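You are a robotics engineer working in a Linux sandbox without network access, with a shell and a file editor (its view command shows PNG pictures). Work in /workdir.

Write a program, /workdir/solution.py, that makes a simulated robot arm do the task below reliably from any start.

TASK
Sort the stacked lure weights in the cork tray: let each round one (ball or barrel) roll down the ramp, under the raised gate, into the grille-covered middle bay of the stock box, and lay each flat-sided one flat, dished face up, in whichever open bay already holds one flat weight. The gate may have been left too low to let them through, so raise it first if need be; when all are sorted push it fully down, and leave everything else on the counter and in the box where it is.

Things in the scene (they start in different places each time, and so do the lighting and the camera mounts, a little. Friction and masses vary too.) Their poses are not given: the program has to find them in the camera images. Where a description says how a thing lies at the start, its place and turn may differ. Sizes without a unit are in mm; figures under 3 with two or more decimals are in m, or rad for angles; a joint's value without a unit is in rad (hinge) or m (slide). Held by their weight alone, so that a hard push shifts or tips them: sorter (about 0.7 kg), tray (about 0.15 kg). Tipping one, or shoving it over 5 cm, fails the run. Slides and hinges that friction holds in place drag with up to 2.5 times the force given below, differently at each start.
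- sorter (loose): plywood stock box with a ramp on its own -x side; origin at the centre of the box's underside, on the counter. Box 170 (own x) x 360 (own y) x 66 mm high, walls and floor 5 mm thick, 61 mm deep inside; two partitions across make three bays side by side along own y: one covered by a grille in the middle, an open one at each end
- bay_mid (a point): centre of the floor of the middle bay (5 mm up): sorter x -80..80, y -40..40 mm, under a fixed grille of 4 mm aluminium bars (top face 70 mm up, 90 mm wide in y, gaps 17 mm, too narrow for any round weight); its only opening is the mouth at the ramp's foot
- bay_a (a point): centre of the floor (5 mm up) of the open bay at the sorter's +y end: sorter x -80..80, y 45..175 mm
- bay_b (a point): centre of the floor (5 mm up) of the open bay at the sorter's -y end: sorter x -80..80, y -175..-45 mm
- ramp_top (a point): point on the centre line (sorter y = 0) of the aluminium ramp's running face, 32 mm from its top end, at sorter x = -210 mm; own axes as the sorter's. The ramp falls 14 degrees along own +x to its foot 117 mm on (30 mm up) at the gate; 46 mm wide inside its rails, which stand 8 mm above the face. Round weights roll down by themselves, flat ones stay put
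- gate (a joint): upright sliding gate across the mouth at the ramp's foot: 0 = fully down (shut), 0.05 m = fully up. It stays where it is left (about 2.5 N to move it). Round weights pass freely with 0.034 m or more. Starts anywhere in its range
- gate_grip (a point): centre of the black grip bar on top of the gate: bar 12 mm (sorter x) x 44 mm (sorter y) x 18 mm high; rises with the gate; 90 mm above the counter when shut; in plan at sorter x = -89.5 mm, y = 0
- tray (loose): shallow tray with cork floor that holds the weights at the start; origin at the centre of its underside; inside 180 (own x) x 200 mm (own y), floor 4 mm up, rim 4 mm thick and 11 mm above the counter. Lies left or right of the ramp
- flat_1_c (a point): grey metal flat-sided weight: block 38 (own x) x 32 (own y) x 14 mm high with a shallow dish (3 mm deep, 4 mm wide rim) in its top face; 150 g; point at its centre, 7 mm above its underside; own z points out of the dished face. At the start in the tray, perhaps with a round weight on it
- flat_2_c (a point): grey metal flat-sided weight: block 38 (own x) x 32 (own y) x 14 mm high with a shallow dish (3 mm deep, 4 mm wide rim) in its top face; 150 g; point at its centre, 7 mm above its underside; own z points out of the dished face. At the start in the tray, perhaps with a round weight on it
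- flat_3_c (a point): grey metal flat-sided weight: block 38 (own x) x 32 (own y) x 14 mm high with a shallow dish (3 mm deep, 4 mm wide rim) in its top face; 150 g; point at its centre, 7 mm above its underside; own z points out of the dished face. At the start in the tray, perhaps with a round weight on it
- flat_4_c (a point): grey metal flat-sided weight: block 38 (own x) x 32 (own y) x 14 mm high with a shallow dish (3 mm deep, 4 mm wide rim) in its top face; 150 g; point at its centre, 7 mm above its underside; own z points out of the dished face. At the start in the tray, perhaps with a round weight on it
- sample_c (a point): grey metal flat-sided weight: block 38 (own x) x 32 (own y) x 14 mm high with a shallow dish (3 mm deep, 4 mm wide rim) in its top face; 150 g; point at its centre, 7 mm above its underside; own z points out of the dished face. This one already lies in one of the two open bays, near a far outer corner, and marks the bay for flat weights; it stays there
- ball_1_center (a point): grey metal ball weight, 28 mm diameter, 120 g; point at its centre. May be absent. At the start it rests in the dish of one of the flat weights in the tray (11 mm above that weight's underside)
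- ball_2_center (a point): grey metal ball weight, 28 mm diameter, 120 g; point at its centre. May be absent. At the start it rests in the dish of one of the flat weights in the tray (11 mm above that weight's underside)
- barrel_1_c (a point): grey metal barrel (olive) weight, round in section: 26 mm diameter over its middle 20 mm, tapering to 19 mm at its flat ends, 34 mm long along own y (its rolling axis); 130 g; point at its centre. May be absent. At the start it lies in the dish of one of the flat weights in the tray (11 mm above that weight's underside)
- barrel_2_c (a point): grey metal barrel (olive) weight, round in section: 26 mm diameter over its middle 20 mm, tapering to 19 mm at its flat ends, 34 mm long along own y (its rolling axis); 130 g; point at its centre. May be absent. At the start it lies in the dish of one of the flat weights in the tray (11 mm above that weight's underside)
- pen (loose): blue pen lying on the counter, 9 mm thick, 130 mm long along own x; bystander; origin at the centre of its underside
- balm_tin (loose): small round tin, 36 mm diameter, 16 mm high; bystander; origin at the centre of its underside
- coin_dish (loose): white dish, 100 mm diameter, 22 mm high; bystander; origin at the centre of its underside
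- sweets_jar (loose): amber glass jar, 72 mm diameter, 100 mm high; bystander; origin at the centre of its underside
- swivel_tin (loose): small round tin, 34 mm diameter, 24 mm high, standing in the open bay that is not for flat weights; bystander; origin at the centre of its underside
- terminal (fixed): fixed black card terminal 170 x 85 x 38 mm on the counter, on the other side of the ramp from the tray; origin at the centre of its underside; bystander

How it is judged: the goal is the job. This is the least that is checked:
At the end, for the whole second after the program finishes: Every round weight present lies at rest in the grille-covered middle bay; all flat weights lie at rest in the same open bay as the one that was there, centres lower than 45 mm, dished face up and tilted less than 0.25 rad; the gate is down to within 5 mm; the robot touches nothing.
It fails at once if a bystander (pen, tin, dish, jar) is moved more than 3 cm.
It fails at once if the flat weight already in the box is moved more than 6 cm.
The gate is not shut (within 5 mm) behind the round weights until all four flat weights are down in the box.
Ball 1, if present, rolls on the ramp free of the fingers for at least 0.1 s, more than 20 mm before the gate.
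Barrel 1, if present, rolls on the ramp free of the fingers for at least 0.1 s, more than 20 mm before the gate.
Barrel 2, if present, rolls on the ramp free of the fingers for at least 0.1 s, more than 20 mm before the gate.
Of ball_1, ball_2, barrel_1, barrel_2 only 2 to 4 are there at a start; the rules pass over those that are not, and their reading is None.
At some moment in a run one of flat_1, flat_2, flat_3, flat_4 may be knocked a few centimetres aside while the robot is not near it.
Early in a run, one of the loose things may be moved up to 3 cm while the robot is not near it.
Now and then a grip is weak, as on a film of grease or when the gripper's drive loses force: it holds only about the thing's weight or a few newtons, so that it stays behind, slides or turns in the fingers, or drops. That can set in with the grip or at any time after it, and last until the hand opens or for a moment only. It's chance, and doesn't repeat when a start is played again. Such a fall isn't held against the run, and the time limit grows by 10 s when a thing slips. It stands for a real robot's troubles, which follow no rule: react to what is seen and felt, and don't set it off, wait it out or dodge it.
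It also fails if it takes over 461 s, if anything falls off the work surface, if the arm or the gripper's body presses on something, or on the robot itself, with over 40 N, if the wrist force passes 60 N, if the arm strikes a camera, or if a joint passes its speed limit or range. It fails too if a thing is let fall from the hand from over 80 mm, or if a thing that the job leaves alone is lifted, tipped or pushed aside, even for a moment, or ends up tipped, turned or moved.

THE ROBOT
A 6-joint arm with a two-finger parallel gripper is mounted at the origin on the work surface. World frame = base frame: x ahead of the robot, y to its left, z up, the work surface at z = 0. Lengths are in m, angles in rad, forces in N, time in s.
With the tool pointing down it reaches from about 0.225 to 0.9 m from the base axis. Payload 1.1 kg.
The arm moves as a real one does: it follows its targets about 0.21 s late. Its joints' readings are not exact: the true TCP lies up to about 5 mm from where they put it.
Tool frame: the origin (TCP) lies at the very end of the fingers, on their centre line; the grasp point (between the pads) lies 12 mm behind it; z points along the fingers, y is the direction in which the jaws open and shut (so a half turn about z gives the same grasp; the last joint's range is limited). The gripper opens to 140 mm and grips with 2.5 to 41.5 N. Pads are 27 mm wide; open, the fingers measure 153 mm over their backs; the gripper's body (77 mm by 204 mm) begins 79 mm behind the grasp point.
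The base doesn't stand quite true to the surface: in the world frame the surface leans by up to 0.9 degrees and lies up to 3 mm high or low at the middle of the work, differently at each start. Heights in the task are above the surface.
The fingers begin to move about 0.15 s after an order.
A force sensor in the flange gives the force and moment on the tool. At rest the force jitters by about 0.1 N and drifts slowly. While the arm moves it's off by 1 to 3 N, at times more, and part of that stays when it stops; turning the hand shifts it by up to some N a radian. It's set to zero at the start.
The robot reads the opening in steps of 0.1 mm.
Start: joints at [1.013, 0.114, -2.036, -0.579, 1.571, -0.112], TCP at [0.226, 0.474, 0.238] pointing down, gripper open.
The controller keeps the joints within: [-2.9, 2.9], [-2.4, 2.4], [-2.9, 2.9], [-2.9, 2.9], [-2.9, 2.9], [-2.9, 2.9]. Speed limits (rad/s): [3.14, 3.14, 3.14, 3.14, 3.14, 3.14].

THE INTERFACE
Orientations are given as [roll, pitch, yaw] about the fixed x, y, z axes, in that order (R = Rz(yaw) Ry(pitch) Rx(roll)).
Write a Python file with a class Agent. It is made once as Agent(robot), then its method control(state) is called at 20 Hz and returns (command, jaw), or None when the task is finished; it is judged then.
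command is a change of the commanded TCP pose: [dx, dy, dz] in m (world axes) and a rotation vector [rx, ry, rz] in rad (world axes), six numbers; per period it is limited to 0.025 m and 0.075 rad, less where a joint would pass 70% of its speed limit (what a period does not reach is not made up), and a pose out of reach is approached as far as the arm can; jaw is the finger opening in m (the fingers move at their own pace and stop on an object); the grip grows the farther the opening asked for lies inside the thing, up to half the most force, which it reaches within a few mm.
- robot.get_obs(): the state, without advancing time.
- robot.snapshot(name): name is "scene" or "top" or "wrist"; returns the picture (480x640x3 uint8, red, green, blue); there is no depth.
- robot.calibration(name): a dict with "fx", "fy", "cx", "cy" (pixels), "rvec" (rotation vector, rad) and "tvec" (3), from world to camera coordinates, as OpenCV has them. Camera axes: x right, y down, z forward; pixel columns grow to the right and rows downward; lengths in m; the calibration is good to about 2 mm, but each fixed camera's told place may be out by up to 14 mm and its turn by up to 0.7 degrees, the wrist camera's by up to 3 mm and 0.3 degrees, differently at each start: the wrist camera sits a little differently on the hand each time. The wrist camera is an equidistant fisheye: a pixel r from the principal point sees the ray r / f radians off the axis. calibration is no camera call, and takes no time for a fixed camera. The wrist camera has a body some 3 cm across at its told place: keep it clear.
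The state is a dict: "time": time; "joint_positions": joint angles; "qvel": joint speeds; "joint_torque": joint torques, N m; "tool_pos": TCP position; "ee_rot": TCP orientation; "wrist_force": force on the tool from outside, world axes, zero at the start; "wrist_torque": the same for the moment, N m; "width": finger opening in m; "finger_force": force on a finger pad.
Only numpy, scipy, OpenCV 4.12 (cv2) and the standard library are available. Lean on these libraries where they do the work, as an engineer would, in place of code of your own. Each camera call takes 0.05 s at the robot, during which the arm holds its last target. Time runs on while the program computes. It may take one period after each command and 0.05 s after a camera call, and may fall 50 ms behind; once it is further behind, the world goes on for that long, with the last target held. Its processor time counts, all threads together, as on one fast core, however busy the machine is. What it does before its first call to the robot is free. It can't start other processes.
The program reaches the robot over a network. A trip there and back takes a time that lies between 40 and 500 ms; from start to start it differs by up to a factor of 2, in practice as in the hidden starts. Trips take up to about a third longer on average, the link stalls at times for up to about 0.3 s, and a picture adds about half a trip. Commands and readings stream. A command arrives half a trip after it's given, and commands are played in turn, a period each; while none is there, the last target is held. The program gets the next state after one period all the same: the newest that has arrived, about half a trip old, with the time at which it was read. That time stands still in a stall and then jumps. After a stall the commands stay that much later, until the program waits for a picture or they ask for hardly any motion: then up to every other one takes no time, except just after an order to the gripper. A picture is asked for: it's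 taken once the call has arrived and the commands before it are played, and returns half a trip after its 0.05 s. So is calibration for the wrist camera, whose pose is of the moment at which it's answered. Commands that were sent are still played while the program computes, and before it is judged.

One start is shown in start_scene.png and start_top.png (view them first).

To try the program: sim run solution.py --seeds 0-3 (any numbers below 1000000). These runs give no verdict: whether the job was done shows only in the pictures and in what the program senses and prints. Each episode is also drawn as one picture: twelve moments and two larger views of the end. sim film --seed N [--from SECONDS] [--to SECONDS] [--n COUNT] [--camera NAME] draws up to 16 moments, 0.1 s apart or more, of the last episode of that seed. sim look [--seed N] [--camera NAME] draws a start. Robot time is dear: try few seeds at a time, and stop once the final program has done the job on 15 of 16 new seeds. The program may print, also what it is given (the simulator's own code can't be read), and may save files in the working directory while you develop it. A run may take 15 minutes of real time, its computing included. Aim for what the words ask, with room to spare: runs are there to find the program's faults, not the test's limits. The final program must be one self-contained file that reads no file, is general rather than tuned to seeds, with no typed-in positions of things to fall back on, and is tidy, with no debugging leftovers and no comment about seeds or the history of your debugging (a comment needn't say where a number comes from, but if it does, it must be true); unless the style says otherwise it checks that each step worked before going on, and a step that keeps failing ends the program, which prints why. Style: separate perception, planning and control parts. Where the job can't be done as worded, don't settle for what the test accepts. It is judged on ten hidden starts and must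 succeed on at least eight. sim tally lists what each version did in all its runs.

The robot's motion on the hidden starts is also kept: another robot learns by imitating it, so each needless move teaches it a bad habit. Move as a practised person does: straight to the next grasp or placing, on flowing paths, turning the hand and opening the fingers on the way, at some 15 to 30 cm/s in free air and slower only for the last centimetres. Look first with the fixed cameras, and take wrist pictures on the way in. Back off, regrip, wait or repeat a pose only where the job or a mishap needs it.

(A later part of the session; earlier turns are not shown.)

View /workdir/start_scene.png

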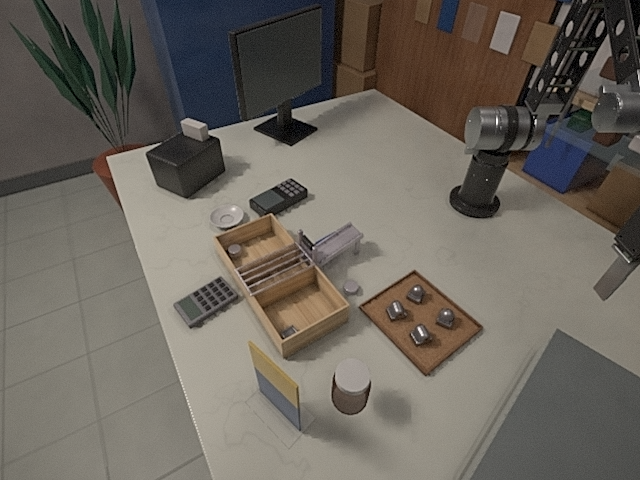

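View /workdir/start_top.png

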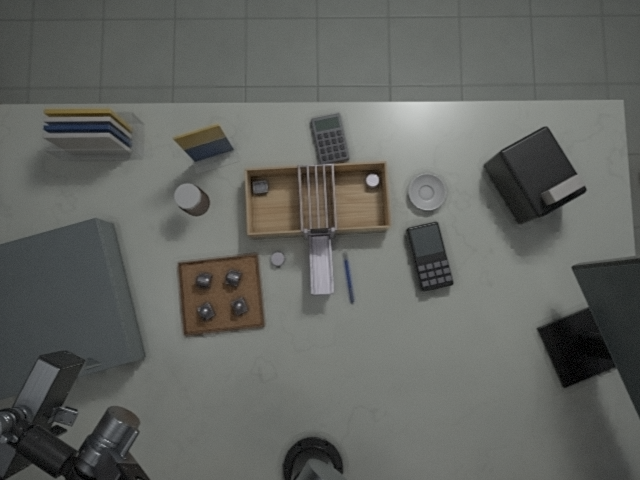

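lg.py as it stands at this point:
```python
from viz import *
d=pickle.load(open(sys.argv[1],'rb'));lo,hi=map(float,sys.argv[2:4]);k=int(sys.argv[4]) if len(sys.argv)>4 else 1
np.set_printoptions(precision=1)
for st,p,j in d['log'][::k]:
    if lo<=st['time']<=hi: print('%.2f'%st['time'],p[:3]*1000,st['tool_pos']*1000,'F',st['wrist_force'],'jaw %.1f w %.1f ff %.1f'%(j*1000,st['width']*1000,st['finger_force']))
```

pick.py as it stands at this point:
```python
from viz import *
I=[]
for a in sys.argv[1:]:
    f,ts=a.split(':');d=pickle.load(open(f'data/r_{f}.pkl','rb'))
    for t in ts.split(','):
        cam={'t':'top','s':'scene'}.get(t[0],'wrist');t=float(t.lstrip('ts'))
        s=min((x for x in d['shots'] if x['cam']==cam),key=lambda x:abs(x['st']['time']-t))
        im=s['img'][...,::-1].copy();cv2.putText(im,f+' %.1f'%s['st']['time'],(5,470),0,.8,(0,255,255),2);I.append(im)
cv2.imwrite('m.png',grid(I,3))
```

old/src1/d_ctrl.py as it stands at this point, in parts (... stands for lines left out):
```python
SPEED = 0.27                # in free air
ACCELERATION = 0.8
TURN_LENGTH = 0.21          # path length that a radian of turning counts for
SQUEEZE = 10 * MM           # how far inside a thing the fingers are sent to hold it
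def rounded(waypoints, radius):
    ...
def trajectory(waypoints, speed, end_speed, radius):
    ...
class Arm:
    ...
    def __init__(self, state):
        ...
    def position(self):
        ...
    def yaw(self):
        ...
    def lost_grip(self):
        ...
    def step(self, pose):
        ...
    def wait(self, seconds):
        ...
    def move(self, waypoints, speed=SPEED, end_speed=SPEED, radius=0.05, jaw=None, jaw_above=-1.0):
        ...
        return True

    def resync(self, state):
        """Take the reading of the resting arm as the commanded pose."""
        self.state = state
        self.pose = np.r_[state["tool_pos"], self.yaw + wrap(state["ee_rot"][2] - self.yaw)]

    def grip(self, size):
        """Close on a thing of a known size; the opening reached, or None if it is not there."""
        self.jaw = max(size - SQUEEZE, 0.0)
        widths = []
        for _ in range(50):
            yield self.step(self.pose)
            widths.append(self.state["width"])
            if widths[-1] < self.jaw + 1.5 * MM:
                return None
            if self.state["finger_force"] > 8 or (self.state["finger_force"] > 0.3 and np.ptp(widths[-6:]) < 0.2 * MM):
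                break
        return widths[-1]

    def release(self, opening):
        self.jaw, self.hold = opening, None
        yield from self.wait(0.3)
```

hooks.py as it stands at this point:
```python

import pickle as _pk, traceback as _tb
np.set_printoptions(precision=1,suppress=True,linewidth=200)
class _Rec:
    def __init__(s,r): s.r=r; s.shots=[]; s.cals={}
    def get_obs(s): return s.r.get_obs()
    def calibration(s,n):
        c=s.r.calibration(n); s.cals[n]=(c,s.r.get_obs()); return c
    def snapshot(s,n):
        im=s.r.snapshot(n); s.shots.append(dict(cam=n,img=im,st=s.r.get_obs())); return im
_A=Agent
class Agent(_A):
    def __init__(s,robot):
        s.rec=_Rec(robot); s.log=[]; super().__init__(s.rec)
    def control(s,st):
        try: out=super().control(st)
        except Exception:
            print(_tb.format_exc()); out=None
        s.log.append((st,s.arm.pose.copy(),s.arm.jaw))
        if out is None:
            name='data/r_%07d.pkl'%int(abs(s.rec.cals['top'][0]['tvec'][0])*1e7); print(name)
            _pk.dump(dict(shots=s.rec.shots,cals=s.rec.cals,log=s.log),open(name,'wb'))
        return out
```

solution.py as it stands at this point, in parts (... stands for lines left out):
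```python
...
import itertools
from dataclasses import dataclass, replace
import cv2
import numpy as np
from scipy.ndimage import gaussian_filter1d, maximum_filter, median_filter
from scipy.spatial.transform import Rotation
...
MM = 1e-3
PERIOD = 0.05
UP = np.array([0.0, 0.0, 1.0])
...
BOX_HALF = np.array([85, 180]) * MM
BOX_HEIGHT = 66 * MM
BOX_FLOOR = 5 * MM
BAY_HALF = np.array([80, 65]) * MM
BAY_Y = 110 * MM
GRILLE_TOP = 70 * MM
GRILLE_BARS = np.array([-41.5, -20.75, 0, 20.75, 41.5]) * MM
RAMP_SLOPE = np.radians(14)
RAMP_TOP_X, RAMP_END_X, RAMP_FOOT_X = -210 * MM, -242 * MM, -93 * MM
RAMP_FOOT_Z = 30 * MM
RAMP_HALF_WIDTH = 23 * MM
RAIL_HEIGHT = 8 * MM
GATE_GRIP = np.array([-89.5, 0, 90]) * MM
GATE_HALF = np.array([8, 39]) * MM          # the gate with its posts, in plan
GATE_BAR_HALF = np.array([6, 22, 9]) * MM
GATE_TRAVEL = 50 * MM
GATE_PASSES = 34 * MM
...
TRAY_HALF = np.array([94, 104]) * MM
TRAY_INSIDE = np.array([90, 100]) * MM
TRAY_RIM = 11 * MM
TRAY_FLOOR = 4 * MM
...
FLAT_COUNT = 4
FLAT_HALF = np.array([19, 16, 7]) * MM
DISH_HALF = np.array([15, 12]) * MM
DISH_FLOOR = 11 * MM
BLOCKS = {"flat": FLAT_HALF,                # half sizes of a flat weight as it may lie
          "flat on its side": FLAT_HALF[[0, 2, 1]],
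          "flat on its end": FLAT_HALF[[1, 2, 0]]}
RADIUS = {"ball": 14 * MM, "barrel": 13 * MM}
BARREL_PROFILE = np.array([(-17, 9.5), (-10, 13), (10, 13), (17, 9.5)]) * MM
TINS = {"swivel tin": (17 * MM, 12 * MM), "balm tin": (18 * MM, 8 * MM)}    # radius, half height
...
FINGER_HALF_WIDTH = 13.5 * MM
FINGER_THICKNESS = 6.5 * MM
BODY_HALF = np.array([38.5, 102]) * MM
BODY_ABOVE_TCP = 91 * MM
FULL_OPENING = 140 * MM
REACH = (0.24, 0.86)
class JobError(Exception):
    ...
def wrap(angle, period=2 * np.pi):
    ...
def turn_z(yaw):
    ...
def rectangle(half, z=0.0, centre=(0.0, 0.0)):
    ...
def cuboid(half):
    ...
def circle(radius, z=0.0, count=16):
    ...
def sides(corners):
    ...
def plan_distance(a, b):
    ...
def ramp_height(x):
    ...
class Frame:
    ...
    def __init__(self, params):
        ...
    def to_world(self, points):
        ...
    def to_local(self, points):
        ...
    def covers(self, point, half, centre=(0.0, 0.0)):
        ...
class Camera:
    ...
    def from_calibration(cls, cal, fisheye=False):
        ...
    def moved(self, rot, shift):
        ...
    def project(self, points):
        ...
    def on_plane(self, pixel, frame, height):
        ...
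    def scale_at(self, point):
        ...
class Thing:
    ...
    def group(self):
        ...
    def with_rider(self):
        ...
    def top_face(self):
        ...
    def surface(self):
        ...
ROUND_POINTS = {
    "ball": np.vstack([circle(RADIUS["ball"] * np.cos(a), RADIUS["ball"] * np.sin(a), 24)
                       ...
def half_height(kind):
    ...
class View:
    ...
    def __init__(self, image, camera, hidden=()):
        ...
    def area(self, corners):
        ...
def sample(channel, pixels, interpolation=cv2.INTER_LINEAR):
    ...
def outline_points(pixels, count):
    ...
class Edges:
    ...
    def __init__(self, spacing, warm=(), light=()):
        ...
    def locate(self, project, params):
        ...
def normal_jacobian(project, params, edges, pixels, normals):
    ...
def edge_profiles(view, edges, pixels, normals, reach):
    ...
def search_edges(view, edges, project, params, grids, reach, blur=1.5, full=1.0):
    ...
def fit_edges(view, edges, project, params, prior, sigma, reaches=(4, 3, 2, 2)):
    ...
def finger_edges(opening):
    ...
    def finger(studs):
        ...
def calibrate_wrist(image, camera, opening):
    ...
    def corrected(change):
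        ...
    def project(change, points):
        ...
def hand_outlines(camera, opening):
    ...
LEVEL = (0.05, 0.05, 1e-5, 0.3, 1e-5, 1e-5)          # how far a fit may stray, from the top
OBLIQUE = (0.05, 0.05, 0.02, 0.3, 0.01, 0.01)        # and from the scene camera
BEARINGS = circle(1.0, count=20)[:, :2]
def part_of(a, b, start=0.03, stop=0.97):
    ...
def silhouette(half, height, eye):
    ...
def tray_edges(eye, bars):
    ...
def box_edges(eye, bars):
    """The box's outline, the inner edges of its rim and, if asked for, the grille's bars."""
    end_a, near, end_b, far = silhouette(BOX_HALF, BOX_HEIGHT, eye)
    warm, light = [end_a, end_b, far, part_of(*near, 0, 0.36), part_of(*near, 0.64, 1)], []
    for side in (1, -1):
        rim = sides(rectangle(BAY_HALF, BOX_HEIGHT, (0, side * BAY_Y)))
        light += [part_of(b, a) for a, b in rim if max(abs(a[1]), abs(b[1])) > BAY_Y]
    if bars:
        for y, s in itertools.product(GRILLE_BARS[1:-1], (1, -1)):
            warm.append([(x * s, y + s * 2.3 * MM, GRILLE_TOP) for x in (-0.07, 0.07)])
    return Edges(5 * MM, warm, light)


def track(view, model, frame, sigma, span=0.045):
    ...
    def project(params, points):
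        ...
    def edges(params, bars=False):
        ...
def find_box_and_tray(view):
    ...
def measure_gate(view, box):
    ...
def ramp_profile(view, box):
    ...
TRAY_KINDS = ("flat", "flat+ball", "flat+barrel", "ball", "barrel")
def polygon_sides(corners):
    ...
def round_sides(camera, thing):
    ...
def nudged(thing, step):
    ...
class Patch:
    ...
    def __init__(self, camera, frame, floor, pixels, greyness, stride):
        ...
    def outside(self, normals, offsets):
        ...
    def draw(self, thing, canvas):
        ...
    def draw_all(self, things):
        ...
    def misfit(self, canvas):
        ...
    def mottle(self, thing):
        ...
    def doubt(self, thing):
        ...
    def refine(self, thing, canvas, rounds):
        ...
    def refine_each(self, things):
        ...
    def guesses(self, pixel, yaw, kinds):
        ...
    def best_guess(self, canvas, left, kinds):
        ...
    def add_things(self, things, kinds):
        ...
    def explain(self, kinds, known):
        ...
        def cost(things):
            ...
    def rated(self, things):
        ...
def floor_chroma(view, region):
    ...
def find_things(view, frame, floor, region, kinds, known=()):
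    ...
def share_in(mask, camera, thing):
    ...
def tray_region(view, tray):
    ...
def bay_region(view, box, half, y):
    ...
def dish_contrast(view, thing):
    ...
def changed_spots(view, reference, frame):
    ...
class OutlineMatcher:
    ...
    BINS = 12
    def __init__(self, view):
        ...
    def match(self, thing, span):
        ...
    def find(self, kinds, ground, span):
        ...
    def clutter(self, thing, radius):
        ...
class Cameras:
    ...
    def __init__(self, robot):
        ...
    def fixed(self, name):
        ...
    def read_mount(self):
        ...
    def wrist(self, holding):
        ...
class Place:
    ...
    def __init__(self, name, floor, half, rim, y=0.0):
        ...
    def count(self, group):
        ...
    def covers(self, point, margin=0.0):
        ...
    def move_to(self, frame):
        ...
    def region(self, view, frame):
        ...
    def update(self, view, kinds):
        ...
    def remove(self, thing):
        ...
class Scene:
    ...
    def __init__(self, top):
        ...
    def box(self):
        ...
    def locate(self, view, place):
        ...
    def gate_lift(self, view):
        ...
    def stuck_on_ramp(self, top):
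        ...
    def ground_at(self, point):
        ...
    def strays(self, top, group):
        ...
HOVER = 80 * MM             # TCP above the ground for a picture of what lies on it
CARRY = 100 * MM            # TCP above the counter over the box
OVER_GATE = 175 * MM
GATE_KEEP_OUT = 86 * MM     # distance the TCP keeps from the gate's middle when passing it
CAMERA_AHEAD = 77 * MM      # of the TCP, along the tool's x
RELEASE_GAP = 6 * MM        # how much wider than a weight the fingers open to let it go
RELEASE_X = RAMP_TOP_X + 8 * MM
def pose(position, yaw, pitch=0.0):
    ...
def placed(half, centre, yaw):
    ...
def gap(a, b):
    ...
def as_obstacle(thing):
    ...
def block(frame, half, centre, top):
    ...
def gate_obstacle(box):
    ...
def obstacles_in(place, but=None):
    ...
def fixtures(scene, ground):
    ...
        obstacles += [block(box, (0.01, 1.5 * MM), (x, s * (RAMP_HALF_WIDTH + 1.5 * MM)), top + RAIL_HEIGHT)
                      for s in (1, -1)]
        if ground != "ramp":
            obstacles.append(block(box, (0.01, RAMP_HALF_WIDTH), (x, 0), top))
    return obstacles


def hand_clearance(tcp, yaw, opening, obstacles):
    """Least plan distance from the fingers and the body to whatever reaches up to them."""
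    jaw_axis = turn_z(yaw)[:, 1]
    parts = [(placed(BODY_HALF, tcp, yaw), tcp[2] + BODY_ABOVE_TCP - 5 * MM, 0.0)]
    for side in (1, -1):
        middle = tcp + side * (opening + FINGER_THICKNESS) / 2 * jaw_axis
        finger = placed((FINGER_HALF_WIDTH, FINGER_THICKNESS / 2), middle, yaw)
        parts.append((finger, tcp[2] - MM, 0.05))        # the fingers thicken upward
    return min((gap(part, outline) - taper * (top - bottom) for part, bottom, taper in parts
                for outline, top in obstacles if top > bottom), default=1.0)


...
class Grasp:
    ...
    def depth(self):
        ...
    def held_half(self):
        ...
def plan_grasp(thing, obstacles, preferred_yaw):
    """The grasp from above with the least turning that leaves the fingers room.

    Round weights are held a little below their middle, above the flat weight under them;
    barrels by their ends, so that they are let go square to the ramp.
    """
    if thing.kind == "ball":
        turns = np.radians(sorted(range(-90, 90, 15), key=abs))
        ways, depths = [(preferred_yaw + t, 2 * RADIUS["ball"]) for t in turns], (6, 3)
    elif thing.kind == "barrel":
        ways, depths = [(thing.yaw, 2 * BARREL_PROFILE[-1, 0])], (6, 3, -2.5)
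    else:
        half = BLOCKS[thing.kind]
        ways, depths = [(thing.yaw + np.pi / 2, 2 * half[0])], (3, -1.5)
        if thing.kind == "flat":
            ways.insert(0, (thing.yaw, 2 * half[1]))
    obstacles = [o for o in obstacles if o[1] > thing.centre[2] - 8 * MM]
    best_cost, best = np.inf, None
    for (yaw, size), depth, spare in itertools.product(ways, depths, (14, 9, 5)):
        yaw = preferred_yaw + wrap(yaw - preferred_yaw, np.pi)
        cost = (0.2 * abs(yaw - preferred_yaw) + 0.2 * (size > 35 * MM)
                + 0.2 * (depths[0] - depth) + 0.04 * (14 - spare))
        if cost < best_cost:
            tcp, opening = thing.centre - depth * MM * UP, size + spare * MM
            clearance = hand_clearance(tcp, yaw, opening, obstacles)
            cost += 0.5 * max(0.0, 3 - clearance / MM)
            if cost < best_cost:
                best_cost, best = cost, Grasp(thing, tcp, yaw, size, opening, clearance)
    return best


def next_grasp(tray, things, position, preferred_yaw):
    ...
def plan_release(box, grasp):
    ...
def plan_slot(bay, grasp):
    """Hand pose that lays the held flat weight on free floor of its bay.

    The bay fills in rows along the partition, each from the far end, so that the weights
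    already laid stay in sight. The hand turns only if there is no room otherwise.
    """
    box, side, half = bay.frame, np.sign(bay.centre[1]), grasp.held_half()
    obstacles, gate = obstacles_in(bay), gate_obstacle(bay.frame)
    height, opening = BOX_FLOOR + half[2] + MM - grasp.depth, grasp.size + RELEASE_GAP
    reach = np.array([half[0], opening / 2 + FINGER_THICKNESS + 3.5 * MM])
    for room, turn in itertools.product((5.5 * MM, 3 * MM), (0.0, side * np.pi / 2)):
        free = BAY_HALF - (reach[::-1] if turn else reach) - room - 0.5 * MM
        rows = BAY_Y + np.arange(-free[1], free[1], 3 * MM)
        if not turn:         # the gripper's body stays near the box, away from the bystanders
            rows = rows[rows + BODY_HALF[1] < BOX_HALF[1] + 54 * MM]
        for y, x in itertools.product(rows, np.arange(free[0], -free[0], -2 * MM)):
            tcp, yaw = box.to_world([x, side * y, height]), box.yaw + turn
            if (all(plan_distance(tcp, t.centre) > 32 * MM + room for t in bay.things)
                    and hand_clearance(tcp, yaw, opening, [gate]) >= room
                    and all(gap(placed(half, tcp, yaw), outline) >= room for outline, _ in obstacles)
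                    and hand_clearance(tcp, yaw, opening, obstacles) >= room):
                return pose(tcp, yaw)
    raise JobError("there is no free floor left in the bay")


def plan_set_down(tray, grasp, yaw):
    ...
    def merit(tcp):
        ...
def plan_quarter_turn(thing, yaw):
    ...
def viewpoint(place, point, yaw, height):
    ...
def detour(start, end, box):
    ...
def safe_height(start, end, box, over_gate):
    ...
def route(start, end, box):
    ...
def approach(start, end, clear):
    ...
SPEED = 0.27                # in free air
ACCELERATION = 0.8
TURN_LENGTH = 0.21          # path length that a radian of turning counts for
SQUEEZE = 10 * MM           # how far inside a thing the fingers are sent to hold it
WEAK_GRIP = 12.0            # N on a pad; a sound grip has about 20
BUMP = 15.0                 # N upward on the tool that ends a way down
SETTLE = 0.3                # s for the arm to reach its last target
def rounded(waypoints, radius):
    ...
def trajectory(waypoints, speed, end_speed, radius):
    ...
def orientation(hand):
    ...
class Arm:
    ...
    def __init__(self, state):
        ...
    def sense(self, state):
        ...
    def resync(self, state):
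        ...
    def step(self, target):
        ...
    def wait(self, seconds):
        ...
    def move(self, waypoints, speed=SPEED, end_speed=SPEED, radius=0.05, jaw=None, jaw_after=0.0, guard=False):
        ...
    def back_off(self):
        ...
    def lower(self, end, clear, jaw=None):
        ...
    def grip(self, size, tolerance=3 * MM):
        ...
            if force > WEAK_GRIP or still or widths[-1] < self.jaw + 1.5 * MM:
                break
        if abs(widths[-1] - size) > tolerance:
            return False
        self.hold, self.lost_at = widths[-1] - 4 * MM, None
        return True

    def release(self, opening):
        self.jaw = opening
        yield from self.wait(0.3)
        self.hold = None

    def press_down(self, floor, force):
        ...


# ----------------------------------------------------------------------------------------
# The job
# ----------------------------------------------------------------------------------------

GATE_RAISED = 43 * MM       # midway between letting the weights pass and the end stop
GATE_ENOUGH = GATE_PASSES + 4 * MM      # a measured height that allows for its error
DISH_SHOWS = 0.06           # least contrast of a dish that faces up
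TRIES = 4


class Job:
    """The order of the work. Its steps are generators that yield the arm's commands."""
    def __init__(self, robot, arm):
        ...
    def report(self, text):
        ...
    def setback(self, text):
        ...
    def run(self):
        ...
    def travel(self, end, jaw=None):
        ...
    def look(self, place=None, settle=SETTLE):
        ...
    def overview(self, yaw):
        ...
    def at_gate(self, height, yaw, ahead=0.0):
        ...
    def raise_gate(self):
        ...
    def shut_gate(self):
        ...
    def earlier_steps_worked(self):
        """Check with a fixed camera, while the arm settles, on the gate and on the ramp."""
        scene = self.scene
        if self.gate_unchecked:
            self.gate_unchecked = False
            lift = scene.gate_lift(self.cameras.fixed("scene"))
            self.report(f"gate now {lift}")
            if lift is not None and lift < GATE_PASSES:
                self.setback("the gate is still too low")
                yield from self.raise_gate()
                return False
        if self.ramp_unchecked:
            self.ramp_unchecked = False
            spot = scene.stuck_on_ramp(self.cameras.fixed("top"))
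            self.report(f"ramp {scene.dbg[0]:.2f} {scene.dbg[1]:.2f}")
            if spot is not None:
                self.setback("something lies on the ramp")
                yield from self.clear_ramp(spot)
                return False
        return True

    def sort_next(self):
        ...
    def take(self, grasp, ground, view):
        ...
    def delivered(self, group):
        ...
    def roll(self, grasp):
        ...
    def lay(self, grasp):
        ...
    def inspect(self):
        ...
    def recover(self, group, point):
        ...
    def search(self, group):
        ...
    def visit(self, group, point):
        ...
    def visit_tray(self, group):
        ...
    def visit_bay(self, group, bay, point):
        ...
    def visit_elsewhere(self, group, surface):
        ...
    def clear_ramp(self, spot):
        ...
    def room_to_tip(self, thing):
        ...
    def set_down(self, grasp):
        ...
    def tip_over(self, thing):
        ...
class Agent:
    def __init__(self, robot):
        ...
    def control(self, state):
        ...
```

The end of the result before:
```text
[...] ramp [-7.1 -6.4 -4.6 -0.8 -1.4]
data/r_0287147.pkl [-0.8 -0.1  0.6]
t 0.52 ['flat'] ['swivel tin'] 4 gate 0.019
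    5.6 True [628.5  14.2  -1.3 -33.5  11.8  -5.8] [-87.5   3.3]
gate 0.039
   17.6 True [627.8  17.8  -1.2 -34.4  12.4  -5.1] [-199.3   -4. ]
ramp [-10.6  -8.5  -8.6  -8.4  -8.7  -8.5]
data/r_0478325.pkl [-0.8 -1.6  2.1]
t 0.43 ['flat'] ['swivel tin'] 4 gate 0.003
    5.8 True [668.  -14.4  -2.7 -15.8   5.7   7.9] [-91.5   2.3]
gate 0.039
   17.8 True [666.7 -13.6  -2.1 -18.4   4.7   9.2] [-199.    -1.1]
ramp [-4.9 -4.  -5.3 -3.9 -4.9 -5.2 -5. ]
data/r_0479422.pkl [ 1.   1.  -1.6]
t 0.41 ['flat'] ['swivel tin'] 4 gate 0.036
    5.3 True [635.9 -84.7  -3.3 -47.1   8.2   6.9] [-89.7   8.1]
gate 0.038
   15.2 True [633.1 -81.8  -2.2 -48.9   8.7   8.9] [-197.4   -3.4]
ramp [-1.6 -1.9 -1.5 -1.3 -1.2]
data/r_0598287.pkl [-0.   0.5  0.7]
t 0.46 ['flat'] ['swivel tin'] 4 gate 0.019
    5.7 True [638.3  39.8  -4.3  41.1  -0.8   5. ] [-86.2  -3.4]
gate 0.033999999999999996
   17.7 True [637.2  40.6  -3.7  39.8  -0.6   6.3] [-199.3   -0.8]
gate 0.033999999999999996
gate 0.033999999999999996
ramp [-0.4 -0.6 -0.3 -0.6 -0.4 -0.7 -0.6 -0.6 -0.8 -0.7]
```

```bash
cd /workdir; mkdir -p data/v1; mv data/r_* data/v1/; sim run dev.py --seeds 9,10,12 > o.txt; cat o.txt
```

```text
seed 9: ran (105.69 s, 2.58 s of it while the program computed)
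  peaks (forces smoothed over 0.04 s; joint_speed as a share of its limit): {'wrist_N': 17.2, 'joint_speed': 0.41}
  printed:
       0.0 s  gate 0.004
       5.7 s  bay [672.4 -17.6  -5.5  42.2   1.2  10.7] moved [-16.4  -8.   -5.5   8.6]
       5.7 s  gate 0.003
      10.7 s  gate now 0.043
      12.1 s  tray [447.8 248.7  -2.7 391.9   0.7  11.3] moved [-17.   -7.7  -2.7   4.7]
      12.1 s  flat+barrel 473 309 m1 | flat+barrel 503 232 m1 | flat+ball 397 272 m1 | flat+ball 428 200 m2
      20.6 s  ramp -0.01 0.02
      22.0 s  flat+barrel 473 309 m1 | flat+barrel 503 231 m1 | flat+ball 397 272 m2 | flat 428 200? m2
      29.7 s  ramp -0.00 0.02
      31.1 s  flat 503 232 m0 | flat+barrel 473 309 m1 | flat 428 200 m0 | flat+ball 397 272 m1
      39.1 s  ramp -0.06 0.02
      40.5 s  flat+barrel 473 308 m1 | flat 503 231 m0 | flat 428 200? m0 | flat 397 272? m1
      48.2 s  ramp -0.04 0.05
      49.5 s  flat 502 233 m0 | flat 431 332 m1 | flat 428 201 m0 | flat 396 273 m0
      49.5 s  dish 0.28 clear 30.0
      54.7 s  bay [  45.2 -150.2] m1
      59.8 s  flat 430 333 m0 | flat 502 232 m0 | flat 396 272 m0
      59.8 s  dish 0.16 clear 22.3
      64.9 s  bay [ 54.6 -80.7] m1 | [  45.1 -150.2] m1
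      70.2 s  flat 430 334 m0 | flat 396 273 m0
      70.2 s  dish 0.23 clear 17.0
      72.8 s  the flat slipped from the fingers
      74.3 s  flat 431 333 m1 | flat 396 273 m0
      74.3 s  dish 0.27 clear 18.6
      79.9 s  bay [ 54.4 -80.6] m0 | [  45.  -150.1] m1 | [ 10.6 -81. ] m0
      85.3 s  flat 431 334 m1
      85.3 s  dish 0.19 clear 1.6
      88.6 s  the fingers did not close on the flat
      90.4 s  flat 431 334 m0
      90.4 s  dish 0.24 clear 2.2
      96.0 s  bay [680.2 -29.6  -4.   10.6  -4.6  13.1] moved [  7.8 -11.4   0.2 -30.9]
      96.0 s  bay [ 53.6 -79.6] m1 | [  45.  -149.8] m0 | [  9.8 -80.3] m0 | [-33. -80.]? m0
     100.1 s  bay [ 53.4 -79.9] m1 d0.21 | [  44.7 -149. ] m2 d0.24 | [  9.9 -80.8] m0 d0.23 | [ -27.7 -130.2] m0 d0.16 | [-33.1 -81.7] m0 d0.19
     103.1 s  push True 0.5
     104.0 s  sorted, gate shut
    data/r_0053555.pkl
seed 10: ran (71.98 s, 2.12 s of it while the program computed)
  peaks (forces smoothed over 0.04 s; joint_speed as a share of its limit): {'wrist_N': 11.36, 'joint_speed': 0.24}
  printed:
       0.0 s  gate 0.036
       5.7 s  bay [635.5 -84.8  -3.  -47.    8.2   9.9] moved [-1.5 -4.5 -3.  10.2]
       5.7 s  gate 0.038
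      10.4 s  gate now 0.038
      11.6 s  tray [ 402.9 -308.1   -0.6   91.2    8.6   10.8] moved [-1.5 -3.  -0.6  5.3]
      11.6 s  flat+barrel 452 -350 m1 | flat+barrel 439 -264 m1 | flat 369 -351 m0 | flat 361 -273 m0
      15.8 s  bay [633.4 -82.1  -2.2 -47.5   8.4  11.4] moved [-2.1  2.6  0.9 -0.5]
      18.8 s  ramp -0.02 0.02
      20.0 s  flat+barrel 452 -350 m1 | flat 440 -265 m0 | flat 401 -281 m0 | flat 368 -351 m0
      27.2 s  ramp -0.02 0.02
      28.4 s  flat 452 -350 m0 | flat 440 -265 m0 | flat 369 -351 m0 | flat 402 -282? m0
      28.4 s  dish 0.46 clear 4.3
      33.0 s  bay [ 48.1 148.2] m1
      38.1 s  flat 451 -350 m0 | flat 400 -282 m0 | flat 368 -351 m0
      38.1 s  dish 0.37 clear 26.4
      42.9 s  bay [54.9 82.1] m0 | [ 48.1 148.2] m1
      47.7 s  flat 451 -350 m0 | flat 368 -352 m0
      47.7 s  dish 0.42 clear 24.4
      52.6 s  bay [54.4 82. ] m0 | [ 48.1 148.1] m1 | [11.8 81.7] m0
      57.5 s  flat 368 -351 m0
      57.5 s  dish 0.60 clear 28.5
      62.7 s  bay [54.8 82.1] m0 | [ 48.3 148.1] m1 | [11.5 82. ] m0 | [-32.3  81.1] m0
      67.0 s  bay [54.1 82. ] m0 d0.40 | [ 47.8 147.3] m2 d0.14 | [  8.6 132.3] m0 d0.47 | [11.5 82. ] m0 d0.48 | [-32.5  81.5] m1 d0.29
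      69.4 s  push True 0.7
      70.3 s  sorted, gate shut
    data/r_0479422.pkl
seed 12: ran (71.58 s, 1.77 s of it while the program computed)
  peaks (forces smoothed over 0.04 s; joint_speed as a share of its limit): {'wrist_N': 12.25, 'joint_speed': 0.24}
  printed:
       0.0 s  gate 0.036
       5.0 s  bay [654.8  -2.6  -1.6 -43.1  -3.5  -1.8] moved [ -2.7 -11.7  -1.6   9.7]
       5.0 s  gate 0.036
       9.8 s  gate now 0.037
      10.8 s  tray [ 450.8 -318.6   -0.5  -55.4   -3.6   -2.5] moved [-3.9 -9.2 -0.5 10.7]
      10.8 s  flat 494 -359 m0 | flat+barrel 499 -276 m1 | flat 416 -276 m0 | flat+ball 406 -360 m1
      18.9 s  ramp -0.02 0.03
      19.9 s  flat 523 -352 m0 | flat+barrel 500 -277 m1 | flat 417 -278 m0 | flat 408 -362? m1
      27.2 s  ramp -0.06 0.02
      28.2 s  flat 523 -351 m0 | flat 500 -276 m0 | flat 407 -361 m0 | flat 418 -277 m0
      28.2 s  dish 0.21 clear 26.6
      32.5 s  bay [  50.9 -150.1] m0
      37.0 s  flat 522 -352 m0 | flat 499 -277 m0 | flat 405 -362? m0
      37.0 s  dish 0.14 clear 24.4
      41.0 s  bay [ 55.7 -78.7] m0 | [  50.8 -149.9] m0
      45.3 s  flat 523 -352 m0 | flat 406 -362 m1
      45.3 s  dish 0.21 clear 3.9
      47.6 s  the flat slipped from the fingers
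      49.2 s  flat 522 -351 m0 | flat 406 -360 m0
      49.2 s  dish 0.28 clear 4.4
      53.9 s  bay [ 55.2 -78.7] m0 | [  50.8 -149.9] m0 | [ 13.1 -78.4] m0
      58.3 s  flat 406 -361 m0
      58.3 s  dish 0.18 clear 26.4
      62.7 s  bay [ 55.4 -78.6] m0 | [  50.7 -149.9] m0 | [ 13.2 -78.5] m0 | [-29.5 -79.2] m1
      66.9 s  bay [ 55.5 -78.8] m1 d0.16 | [ 13.7 -79.2] m0 d0.17 | [  51.  -150.1] m0 d0.47 | [  11.2 -126.6] m0 d0.20 | [-29.1 -78.8] m0 d0.11
      69.1 s  push True 0.8
      69.9 s  sorted, gate shut
    data/r_0259248.pkl
seed 9 drawn, picture: /workdir/pics/film_15_9.png
seed 10 drawn, picture: /workdir/pics/film_15_10.png
seed 12 drawn, picture: /workdir/pics/film_15_12.png
3 run
```

```bash
cd /workdir; python3 lg.py data/r_0053555.pkl 80 96 4; python3 pick.py 0053555:79.9,85.3,90.4,96,100
```

View /workdir/m.png

```text
80.18 [642.9 -99.5  74.7] [644.5 -99.   96.8] F [-3.1 -1.9 -1.7] jaw 22.0 w 32.0 ff 20.5
80.38 [642.9 -99.5  37.1] [644.4 -99.1  96.8] F [-2.8 -2.  -1.7] jaw 22.0 w 32.0 ff 20.5
80.58 [642.9 -99.5  17.5] [644.3 -99.4  96.5] F [-2.9 -1.9 -1.3] jaw 22.0 w 32.0 ff 20.5
80.78 [642.9 -99.5   8.3] [ 644.1 -100.1   82.3] F [-3.  -3.  -0.7] jaw 22.0 w 32.0 ff 20.5
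80.98 [642.9 -99.5   6.5] [ 642.6 -100.    47.4] F [-2.2 -2.6 -1.6] jaw 22.0 w 32.0 ff 20.5
81.18 [642.9 -99.5   6.5] [ 642.4 -100.    23.8] F [-3.1 -2.5 -1.1] jaw 38.0 w 32.0 ff 20.5
81.38 [642.9 -99.5   8.2] [ 642.9 -100.1   12.2] F [-2.5 -2.5 -2. ] jaw 38.0 w 32.0 ff 20.5
81.58 [642.9 -99.5  32.2] [ 642.9 -100.1    7.9] F [-2.4 -2.5 -2.1] jaw 38.0 w 32.0 ff 20.5
81.78 [644.7 -95.5  76.1] [ 643.2 -100.2    7.6] F [-2.9 -2.6 -0.7] jaw 38.0 w 37.4 ff 0.0
81.98 [654.6 -74.2  94.7] [ 643.  -100.1    7.7] F [-2.9 -2.4 -0.6] jaw 52.0 w 38.0 ff 0.0
82.18 [668.6 -31.9  95.8] [641.9 -99.9  24.3] F [-3.4 -2.6 -2.4] jaw 52.0 w 38.0 ff 0.0
82.38 [661.   13.5  95.8] [643.8 -98.6  60.8] F [-3.  -2.2 -0.8] jaw 52.0 w 38.0 ff 0.0
82.58 [635.3  54.7  95.8] [652.1 -82.7  89. ] F [-2.7 -3.1 -0.1] jaw 52.0 w 50.4 ff 0.0
82.78 [606.8  94.3  95.8] [664.2 -47.7  96.5] F [-4.3 -3.9 -0.4] jaw 52.0 w 52.0 ff 0.0
82.97 [578.4 133.9  95.8] [663.6  -5.3  96.5] F [-3.7 -2.8 -0.7] jaw 52.0 w 52.0 ff 0.0
83.18 [549.9 173.5  95.6] [643.6  39.3  96.6] F [-3.1 -2.5 -0.6] jaw 52.0 w 52.0 ff 0.0
83.38 [521.5 213.1  93.3] [616.9  79.6  96.8] F [-5.4 -1.8 -0.9] jaw 52.0 w 52.0 ff 0.0
83.58 [493.2 252.5  88.9] [590.  117.7  96.9] F [-5.1 -2.   0.5] jaw 52.0 w 52.0 ff 0.0
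83.78 [464.8 292.   84.2] [560.5 159.1  96.7] F [-5.4 -3.6 -0. ] jaw 52.0 w 52.0 ff 0.0
83.97 [438.5 328.6  79.8] [533.5 197.1  95.2] F [-4.9 -2.4 -1.5] jaw 52.0 w 52.0 ff 0.0
84.18 [426.1 345.9  77.7] [504.  238.3  91.4] F [-5.1 -2.1 -0.7] jaw 52.0 w 52.0 ff 0.0
84.38 [425.3 347.1  77.6] [477.  276.2  87.5] F [-5.3 -1.6  0.6] jaw 52.0 w 52.0 ff 0.0
84.58 [425.3 347.1  77.6] [450.3 313.7  83.6] F [-6.4 -0.6 -1.4] jaw 52.0 w 52.0 ff 0.0
85.57 [425.7 345.6  76.4] [425.2 346.5  77.7] F [-6.3 -1.2 -0.6] jaw 46.0 w 52.0 ff 0.0
85.77 [426.4 343.9  72.4] [425.2 346.5  77.7] F [-6.2 -1.3 -0.8] jaw 46.0 w 52.0 ff 0.0
85.97 [427.3 342.   67.8] [425.2 346.5  77.6] F [-6.2 -1.2 -1. ] jaw 46.0 w 52.0 ff 0.0
86.17 [428.1 340.   63.2] [425.1 346.5  76.6] F [-6.3 -1.5 -0.2] jaw 46.0 w 46.1 ff 0.0
86.36 [428.9 338.   58.5] [425.2 345.8  73.5] F [-6.5 -1.2  0.3] jaw 46.0 w 45.9 ff 0.0
86.57 [429.7 336.1  53.9] [425.9 343.9  69. ] F [-5.4 -1.4  0.6] jaw 46.0 w 45.9 ff 0.0
86.77 [430.3 334.6  46.7] [426.7 342.   64.5] F [-4.2 -2.6  0.2] jaw 46.0 w 45.9 ff 0.0
86.96 [430.5 334.2  24. ] [427.5 340.2  60.1] F [-3.7 -1.6  0.1] jaw 46.0 w 45.9 ff 0.0
87.17 [430.5 334.2  10.4] [428.3 338.1  55.2] F [-2.7 -2.  -0.9] jaw 46.0 w 45.9 ff 0.0
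87.37 [430.5 334.2   4.5] [428.8 336.6  50.9] F [-2.3 -1.9  0. ] jaw 46.0 w 45.9 ff 0.0
87.57 [430.5 334.2   4.4] [429.9 336.4  43.8] F [-2.  -2.2  0.3] jaw 22.0 w 45.9 ff 0.0
87.77 [430.5 334.2   4.4] [429.5 335.3  24.3] F [-1.6 -2.2 -0.8] jaw 22.0 w 45.9 ff 0.0
87.97 [430.5 334.2   4.4] [429.8 334.7  11. ] F [-2.  -2.4  0.2] jaw 22.0 w 45.9 ff 0.0
88.17 [430.5 334.2   4.4] [430.1 334.5   5.6] F [-1.6 -2.6 -0.5] jaw 22.0 w 45.9 ff 0.0
88.37 [430.5 334.2   4.4] [430.3 334.7   4.9] F [-3.5 -3.3  2.8] jaw 46.0 w 35.6 ff 20.8
88.57 [430.5 334.2   4.4] [430.5 334.8   4.9] F [-3.7 -3.3  5. ] jaw 46.0 w 35.6 ff 20.8
88.76 [430.5 334.2  21. ] [430.5 334.8   4.9] F [-4.  -3.7  5.9] jaw 46.0 w 35.6 ff 20.8
88.97 [429.5 333.8  60.3] [430.3 334.7   4.6] F [-2.2 -2.5  0. ] jaw 46.0 w 40.2 ff 0.0
89.17 [420.7 330.   76.3] [430.1 334.5   4. ] F [-1.8 -2.6 -0. ] jaw 46.0 w 45.9 ff 0.0
89.37 [416.7 328.3  76.5] [429.4 334.1  11.3] F [-1.9 -2.9 -1.8] jaw 46.0 w 45.9 ff 0.0
89.56 [416.7 328.3  76.5] [428.9 333.8  40. ] F [-1.9 -2.3 -0.9] jaw 46.0 w 45.9 ff 0.0
90.47 [421.1 330.2  67.7] [416.4 328.6  76.1] F [-1.1 -1.5 -0.4] jaw 46.0 w 45.9 ff 0.0
90.68 [430.2 333.5  37.1] [416.4 328.6  76.3] F [-1.1 -1.7 -0.5] jaw 46.0 w 45.9 ff 0.0
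90.88 [430.7 333.6  17. ] [416.4 328.6  76.3] F [-1.4 -1.6 -0.7] jaw 46.0 w 45.9 ff 0.0
91.08 [430.7 333.6   7.5] [418.9 330.2  70.8] F [-2.7 -2.2  0. ] jaw 46.0 w 45.9 ff 0.0
91.28 [430.7 333.6   5.5] [426.8 333.3  46. ] F [-2.5 -2.1  0.1] jaw 46.0 w 45.9 ff 0.0
91.48 [430.7 333.6   5.5] [429.  333.7  23.1] F [-1.9 -2.  -0.2] jaw 22.0 w 45.9 ff 0.0
91.68 [430.7 333.6   5.5] [430.2 333.8  11.4] F [-1.6 -1.9 -0.7] jaw 22.0 w 45.9 ff 0.0
91.88 [430.7 333.6   5.5] [430.6 333.7   7.1] F [-1.6 -2.4 -0.4] jaw 22.0 w 45.9 ff 0.0
92.08 [430.7 333.6   7.2] [431.2 333.8   6.7] F [-3.4 -3.2  2.9] jaw 22.0 w 34.4 ff 24.0
92.36 [430.7 333.6  31.2] [431.2 333.9   6.7] F [-3.7 -3.8  5.1] jaw 22.0 w 34.4 ff 24.7
92.55 [433.5 329.8  73. ] [431.2 333.9   6.7] F [-3.7 -3.7  5.2] jaw 22.0 w 34.4 ff 24.7
92.76 [449.8 307.5  93.4] [430.6 333.5   6.9] F [-1.6 -2.5 -2.9] jaw 22.0 w 34.3 ff 21.3
92.96 [480.  266.3  95.8] [429.6 332.9  24.3] F [-1.4 -2.7 -4.1] jaw 22.0 w 34.1 ff 21.1
93.16 [511.6 223.1  95.8] [432.8 330.5  61.1] F [-2.8 -1.5 -2.9] jaw 22.0 w 33.7 ff 20.2
93.36 [543.2 180.   95.8] [446.1 313.5  87.1] F [-3.2 -1.1 -2.1] jaw 22.0 w 33.4 ff 19.4
93.56 [574.8 136.8  95.8] [471.4 280.5  95.2] F [-3.2 -1.5 -0.8] jaw 22.0 w 31.8 ff 20.6
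93.76 [606.4  93.6  95.8] [502.9 236.3  96.7] F [-1.9 -1.9 -1.5] jaw 22.0 w 31.8 ff 20.6
93.95 [638.   50.5  95.8] [533.  195.1  96.9] F [-2.  -2.3 -2.4] jaw 22.0 w 31.8 ff 20.6
94.16 [663.4   3.9  95.8] [565.9 150.2  96.9] F [-2.7 -2.  -2.4] jaw 22.0 w 31.8 ff 20.6
94.35 [666.6 -48.8  96.1] [596.2 108.8  96.8] F [-3.2 -2.5 -1.6] jaw 22.0 w 31.8 ff 20.6
94.56 [ 657.9 -101.3   96.3] [629.   63.8  96.8] F [-2.7 -2.5 -2.3] jaw 22.0 w 31.8 ff 20.6
94.76 [ 651.5 -138.6   96.6] [655.6  17.9  96.7] F [-3.1 -2.2 -2. ] jaw 22.0 w 31.8 ff 20.6
94.95 [ 650.1 -147.    96.6] [664.8 -31.1  96.7] F [-3.1 -2.7 -2.4] jaw 22.0 w 31.8 ff 20.6
95.15 [ 650.1 -147.    96.6] [660.7 -83.6  96.7] F [-3.2 -1.8 -3. ] jaw 22.0 w 31.8 ff 20.6
```

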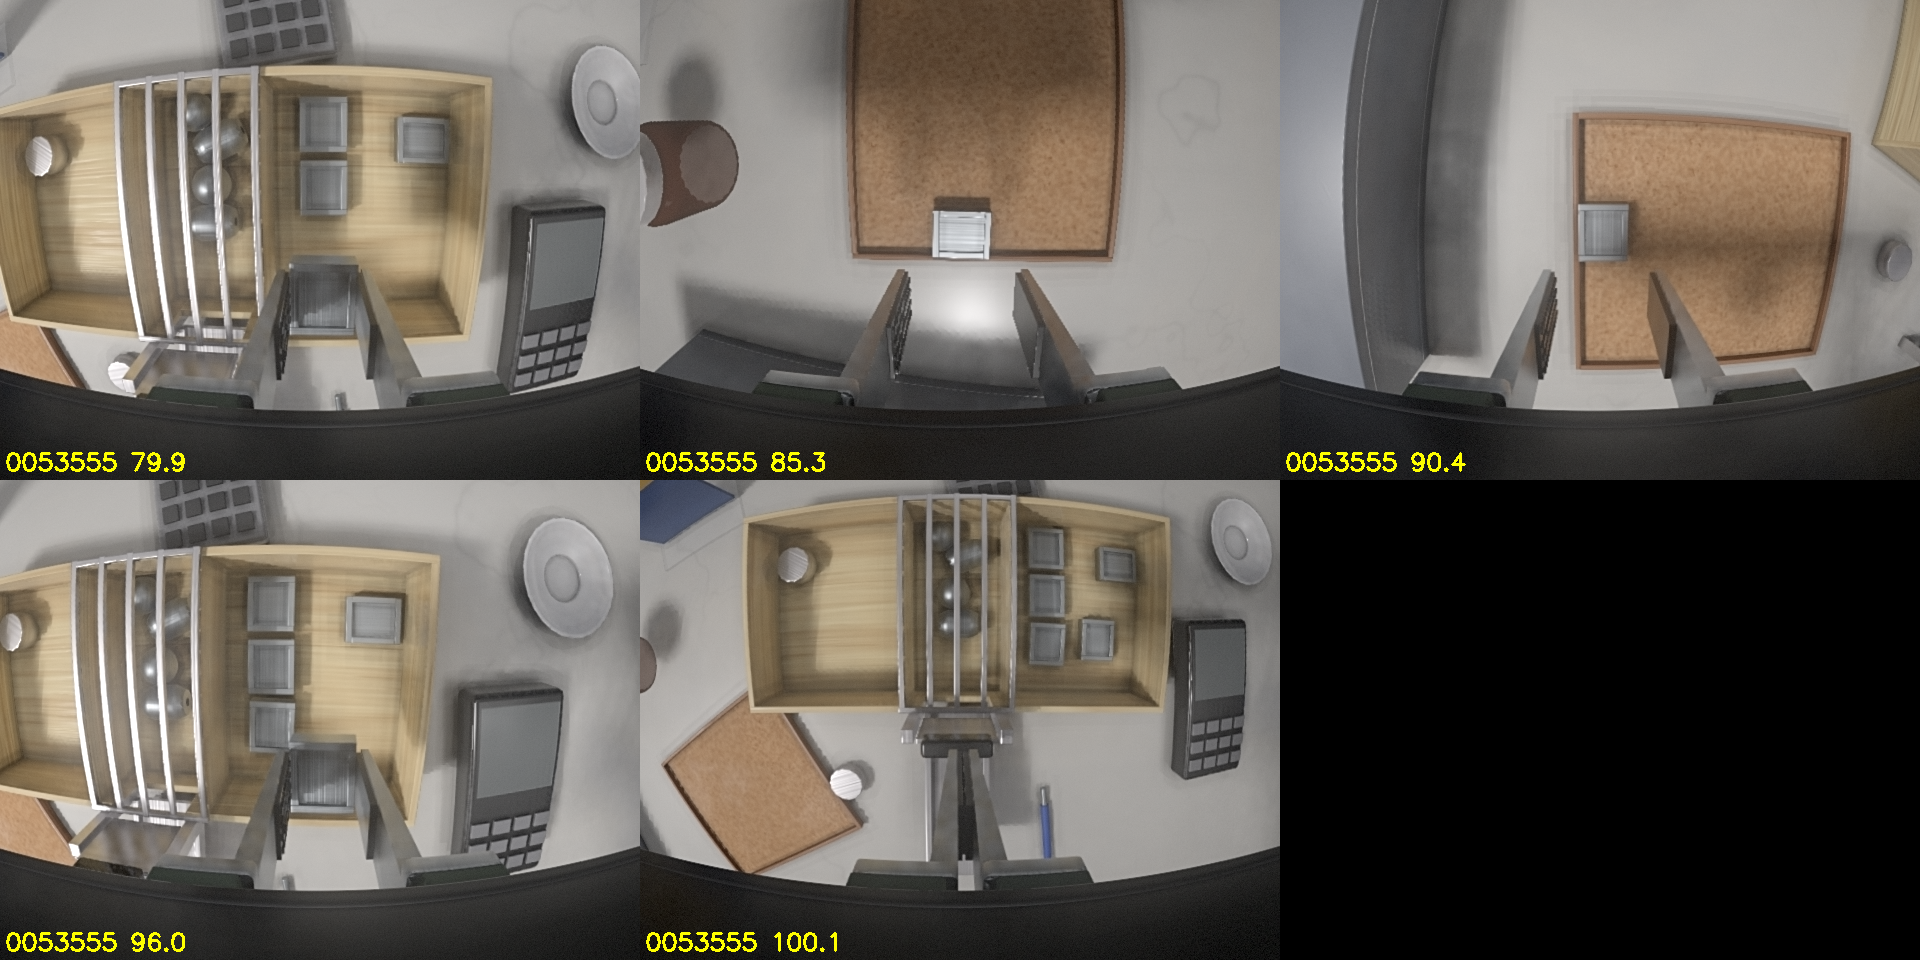

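```bash
cd /workdir; python3 - <<'E'
s=open('src/c_plan.py').read()
s=s.replace('''def hand_clearance(tcp, yaw, opening, obstacles):
    """Least plan distance from the fingers and the body to whatever reaches up to them."""''','''def hand_clearance(tcp, yaw, size, opening, obstacles):
    """Least plan distance from the hand to whatever reaches up to it.

    The fingers count over their whole stroke between `opening` and the thing's `size`, so
    that nothing else gets pinched.
    """''')
s=s.replace("""    for side in (1, -1):
        middle = tcp + side * (opening + FINGER_THICKNESS) / 2 * jaw_axis
        finger = placed((FINGER_HALF_WIDTH, FINGER_THICKNESS / 2), middle, yaw)
""","""    inner, outer = size / 2, opening / 2 + FINGER_THICKNESS
    for side in (1, -1):
        finger = placed((FINGER_HALF_WIDTH, (outer - inner) / 2), tcp + side * (outer + inner) / 2 * jaw_axis, yaw)
""")
s=s.replace("hand_clearance(tcp, yaw, opening, obstacles)\n            cost","hand_clearance(tcp, yaw, size, opening, obstacles)\n            cost")
s=s.replace("hand_clearance(tcp, yaw, opening, [gate])","hand_clearance(tcp, yaw, grasp.size, opening, [gate])").replace("hand_clearance(tcp, yaw, opening, obstacles) >= room","hand_clearance(tcp, yaw, grasp.size, opening, obstacles) >= room")
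open('src/c_plan.py','w').write(s)
s=open('src/d_ctrl.py').read()
a=s.index("    def grip(");b=s.index("    def release")
s=s[:a]+'''    def grip(self, size):
        """Close on a thing; True if just one of that size is between the pads."""
        self.jaw, widths = max(size - SQUEEZE, 0.0), []
        for _ in range(50):
            yield self.step(self.pose)
            widths.append(self.state["width"])
            if -2.2 * MM < widths[-1] - size < 1.2 * MM and self.state["finger_force"] > 1:
                self.hold, self.lost_at = widths[-1] - 4 * MM, None
                return True
            stalled = self.state["finger_force"] > 1 and len(widths) > 8 and np.ptp(widths[-8:]) < 0.2 * MM
            if stalled or widths[-1] < self.jaw + 1.5 * MM:
                break
        return False

'''+s[b:]
open('src/d_ctrl.py','w').write(s)
s=open('src/e_job.py').read()
s=s.replace("GATE_PASSES + 4 * MM      #","GATE_PASSES + 2.5 * MM      #").replace("lift is not None and lift < GATE_PASSES:","lift is not None and lift < GATE_PASSES - 2.5 * MM:")
open('src/e_job.py','w').write(s)
s=open('hooks.py').read()
s=s.replace("        s.log.append(","""        if INJECT and out is not None:
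            a=s.arm;h=a.hold is not None and a.hold>.015
            if h and not s.was: s.n+=1; s.p0=a.pose.copy(); s.dist=INJECT.get(s.n)
            s.was=h
            if h and s.dist and plan_distance(a.pose,s.p0)>s.dist: s.open=3; s.size=a.hold+.004; s.dist=None; print('INJECT',s.n,a.pose*1000)
            if s.open: s.open-=1; out=(out[0],s.size+.003)
        s.log.append(""").replace("s.log=[];","s.log=[]; s.was=False; s.n=0; s.open=0; s.dist=None;")
open('hooks.py','w').write(s)
E
cat > build.sh <<'E'
cat src/a_head.py src/b_perc.py src/c_plan.py src/d_ctrl.py src/e_job.py > solution.py; (cat solution.py hooks.py; echo "INJECT={$1}") > dev.py
E
sh build.sh "1:.13, 3:.13, 5:.15, 7:.27"; sim run dev.py --seeds 4,5 > o.txt; cat o.txt
```

```text
seed 4: stopped at 50.28 s: the force at the wrist passed 60 N (50.28 s, 2.68 s of it while the program computed)
  peaks (forces smoothed over 0.04 s; joint_speed as a share of its limit): {'wrist_N': 61.11, 'joint_speed': 0.41}
  printed:
       0.0 s  gate 0.047
       5.7 s  tray [ 458.7 -238.     2.2   46.1   -0.    14.3] moved [ 6.5 -5.2  2.2 19.3]
       5.7 s  flat+ball 506 -277 m1 | flat 498 -193 m0 | flat 423 -277 m0 | flat+barrel 421 -200 m2
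    INJECT 1 [444.2 -65.9 109.5 -77.9   0. ]
       9.2 s  the barrel slipped from the fingers
      12.0 s  strays [[ 92.6 641.7  12. ]
     [160.  606.7  12. ]
     [194.  591.5  12. ]
     [465.6 -55.4  12. ]
     [ 81.7 778.6  12. ]
     [260.4 560.7  12. ]
     [344.6 605.1  12. ]
     [117.6 518.3  12. ]
     [ 62.6 562.   12. ]
     [431.  562.1  12. ]
     [289.1 677.7  12. ]]
      15.2 s  elsewhere counter barrel [110.5 657.5  13. ] 2.20 0.06
      16.8 s  elsewhere counter barrel [211.1 649.1  13. ] 0.26 0.15
      18.3 s  elsewhere counter barrel [215.2 569.1  13. ] 0.26 0.17
      18.3 s  the round weight is nowhere outside the middle bay
      23.2 s  flat+ball 506 -277 m1 | flat 498 -193 m0 | flat 423 -278 m1 | flat 420 -201? m2
      27.7 s  bay [631.8  68.4  -1.2 -57.8  -1.3  12.9] moved [ 5.4 -3.4 -1.2 11.7]
      30.7 s  ramp -0.03 0.02
      31.8 s  flat 506 -276 m0 | flat 498 -193 m0 | flat 423 -276 m0 | flat 420 -200 m0
      31.8 s  dish 0.51 clear 21.5
    INJECT 3 [ 518.  -100.3   99.   -77.3    0. ]
      35.1 s  the flat slipped from the fingers
      36.5 s  bay flat [  43.2 -146.8] m0
      39.8 s  strays [[ 89.4 630.1  18.2]
     [528.4 -74.   13.1]
     [456.9 -95.5  14.2]
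     [471.6 -62.   13.9]
     [683.8  59.5  10.7]
     [228.5 561.6  16.3]
     [108.8 511.5  18.1]
     [ 76.7 766.8  18.1]
     [ 31.7 572.5  19.1]]
      43.0 s  elsewhere counter flat on its side [113.2 646.2  22.2] 0.63 0.05
      47.5 s  elsewhere <program.Place object at 0x7fca0b4d02d0> flat on its side [ 553.3 -106.7   21.8] 3.09 0.38
seed 5: stopped at 43.59 s: joint 5 passed its speed limit (43.59 s, 1.93 s of it while the program computed)
  peaks (forces smoothed over 0.04 s; joint_speed as a share of its limit): {'wrist_N': 47.16, 'joint_speed': 1.48}
  printed:
       0.0 s  gate 0.014000000000000002
       6.3 s  gate 0.012
      11.5 s  gate now 0.038
      13.1 s  tray [442.4 177.6  -0.3 -13.3  13.5   2.5] moved [-3.3 -2.9 -0.3 29.4]
      13.1 s  flat 488 216 m0 | flat+barrel 481 138 m1 | flat+ball 402 223 m1 | flat 406 140 m0
    INJECT 1 [451.8  91.  103.6 -29.4   0. ]
      17.0 s  the ball slipped from the fingers
      20.2 s  strays [[441.5  89.5  16.5]
     [ 93.6 633.8  17.3]
     [256.3 557.3  16. ]
     [189.5 585.7  16.5]
     [241.7 322.   12.8]]
      24.2 s  flat 488 216 m0 | flat+barrel 482 140 m1 | ball 444 89 m1 | flat 406 139 m0 | flat 403 222 m0
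      27.2 s  the ball slipped from the fingers
      29.1 s  flat 488 217 m0 | flat+barrel 482 141 m1 | flat 406 140 m0 | flat 402 224 m0
      31.5 s  strays [[437.4  80.1   9.7]
     [ 90.  633.2  17.3]
     [257.6 557.1  16. ]
     [123.8 747.2  18.8]
     [279.2 283.1  12.2]
     [ 67.2 677.7  18. ]]
      35.5 s  flat 488 215 m0 | flat+barrel 482 139 m1 | flat 406 139 m0 | flat 403 222 m0
      39.2 s  elsewhere counter barrel [ 54.1 640.4  19.6] 0.05 0.11
      41.6 s  elsewhere counter barrel [205.7 604.2  17.9] 0.26 0.16
      41.6 s  the round weight is nowhere outside the middle bay
seed 4 drawn, picture: /workdir/pics/film_17_4.png
seed 5 drawn, picture: /workdir/pics/film_17_5.png
2 run
```

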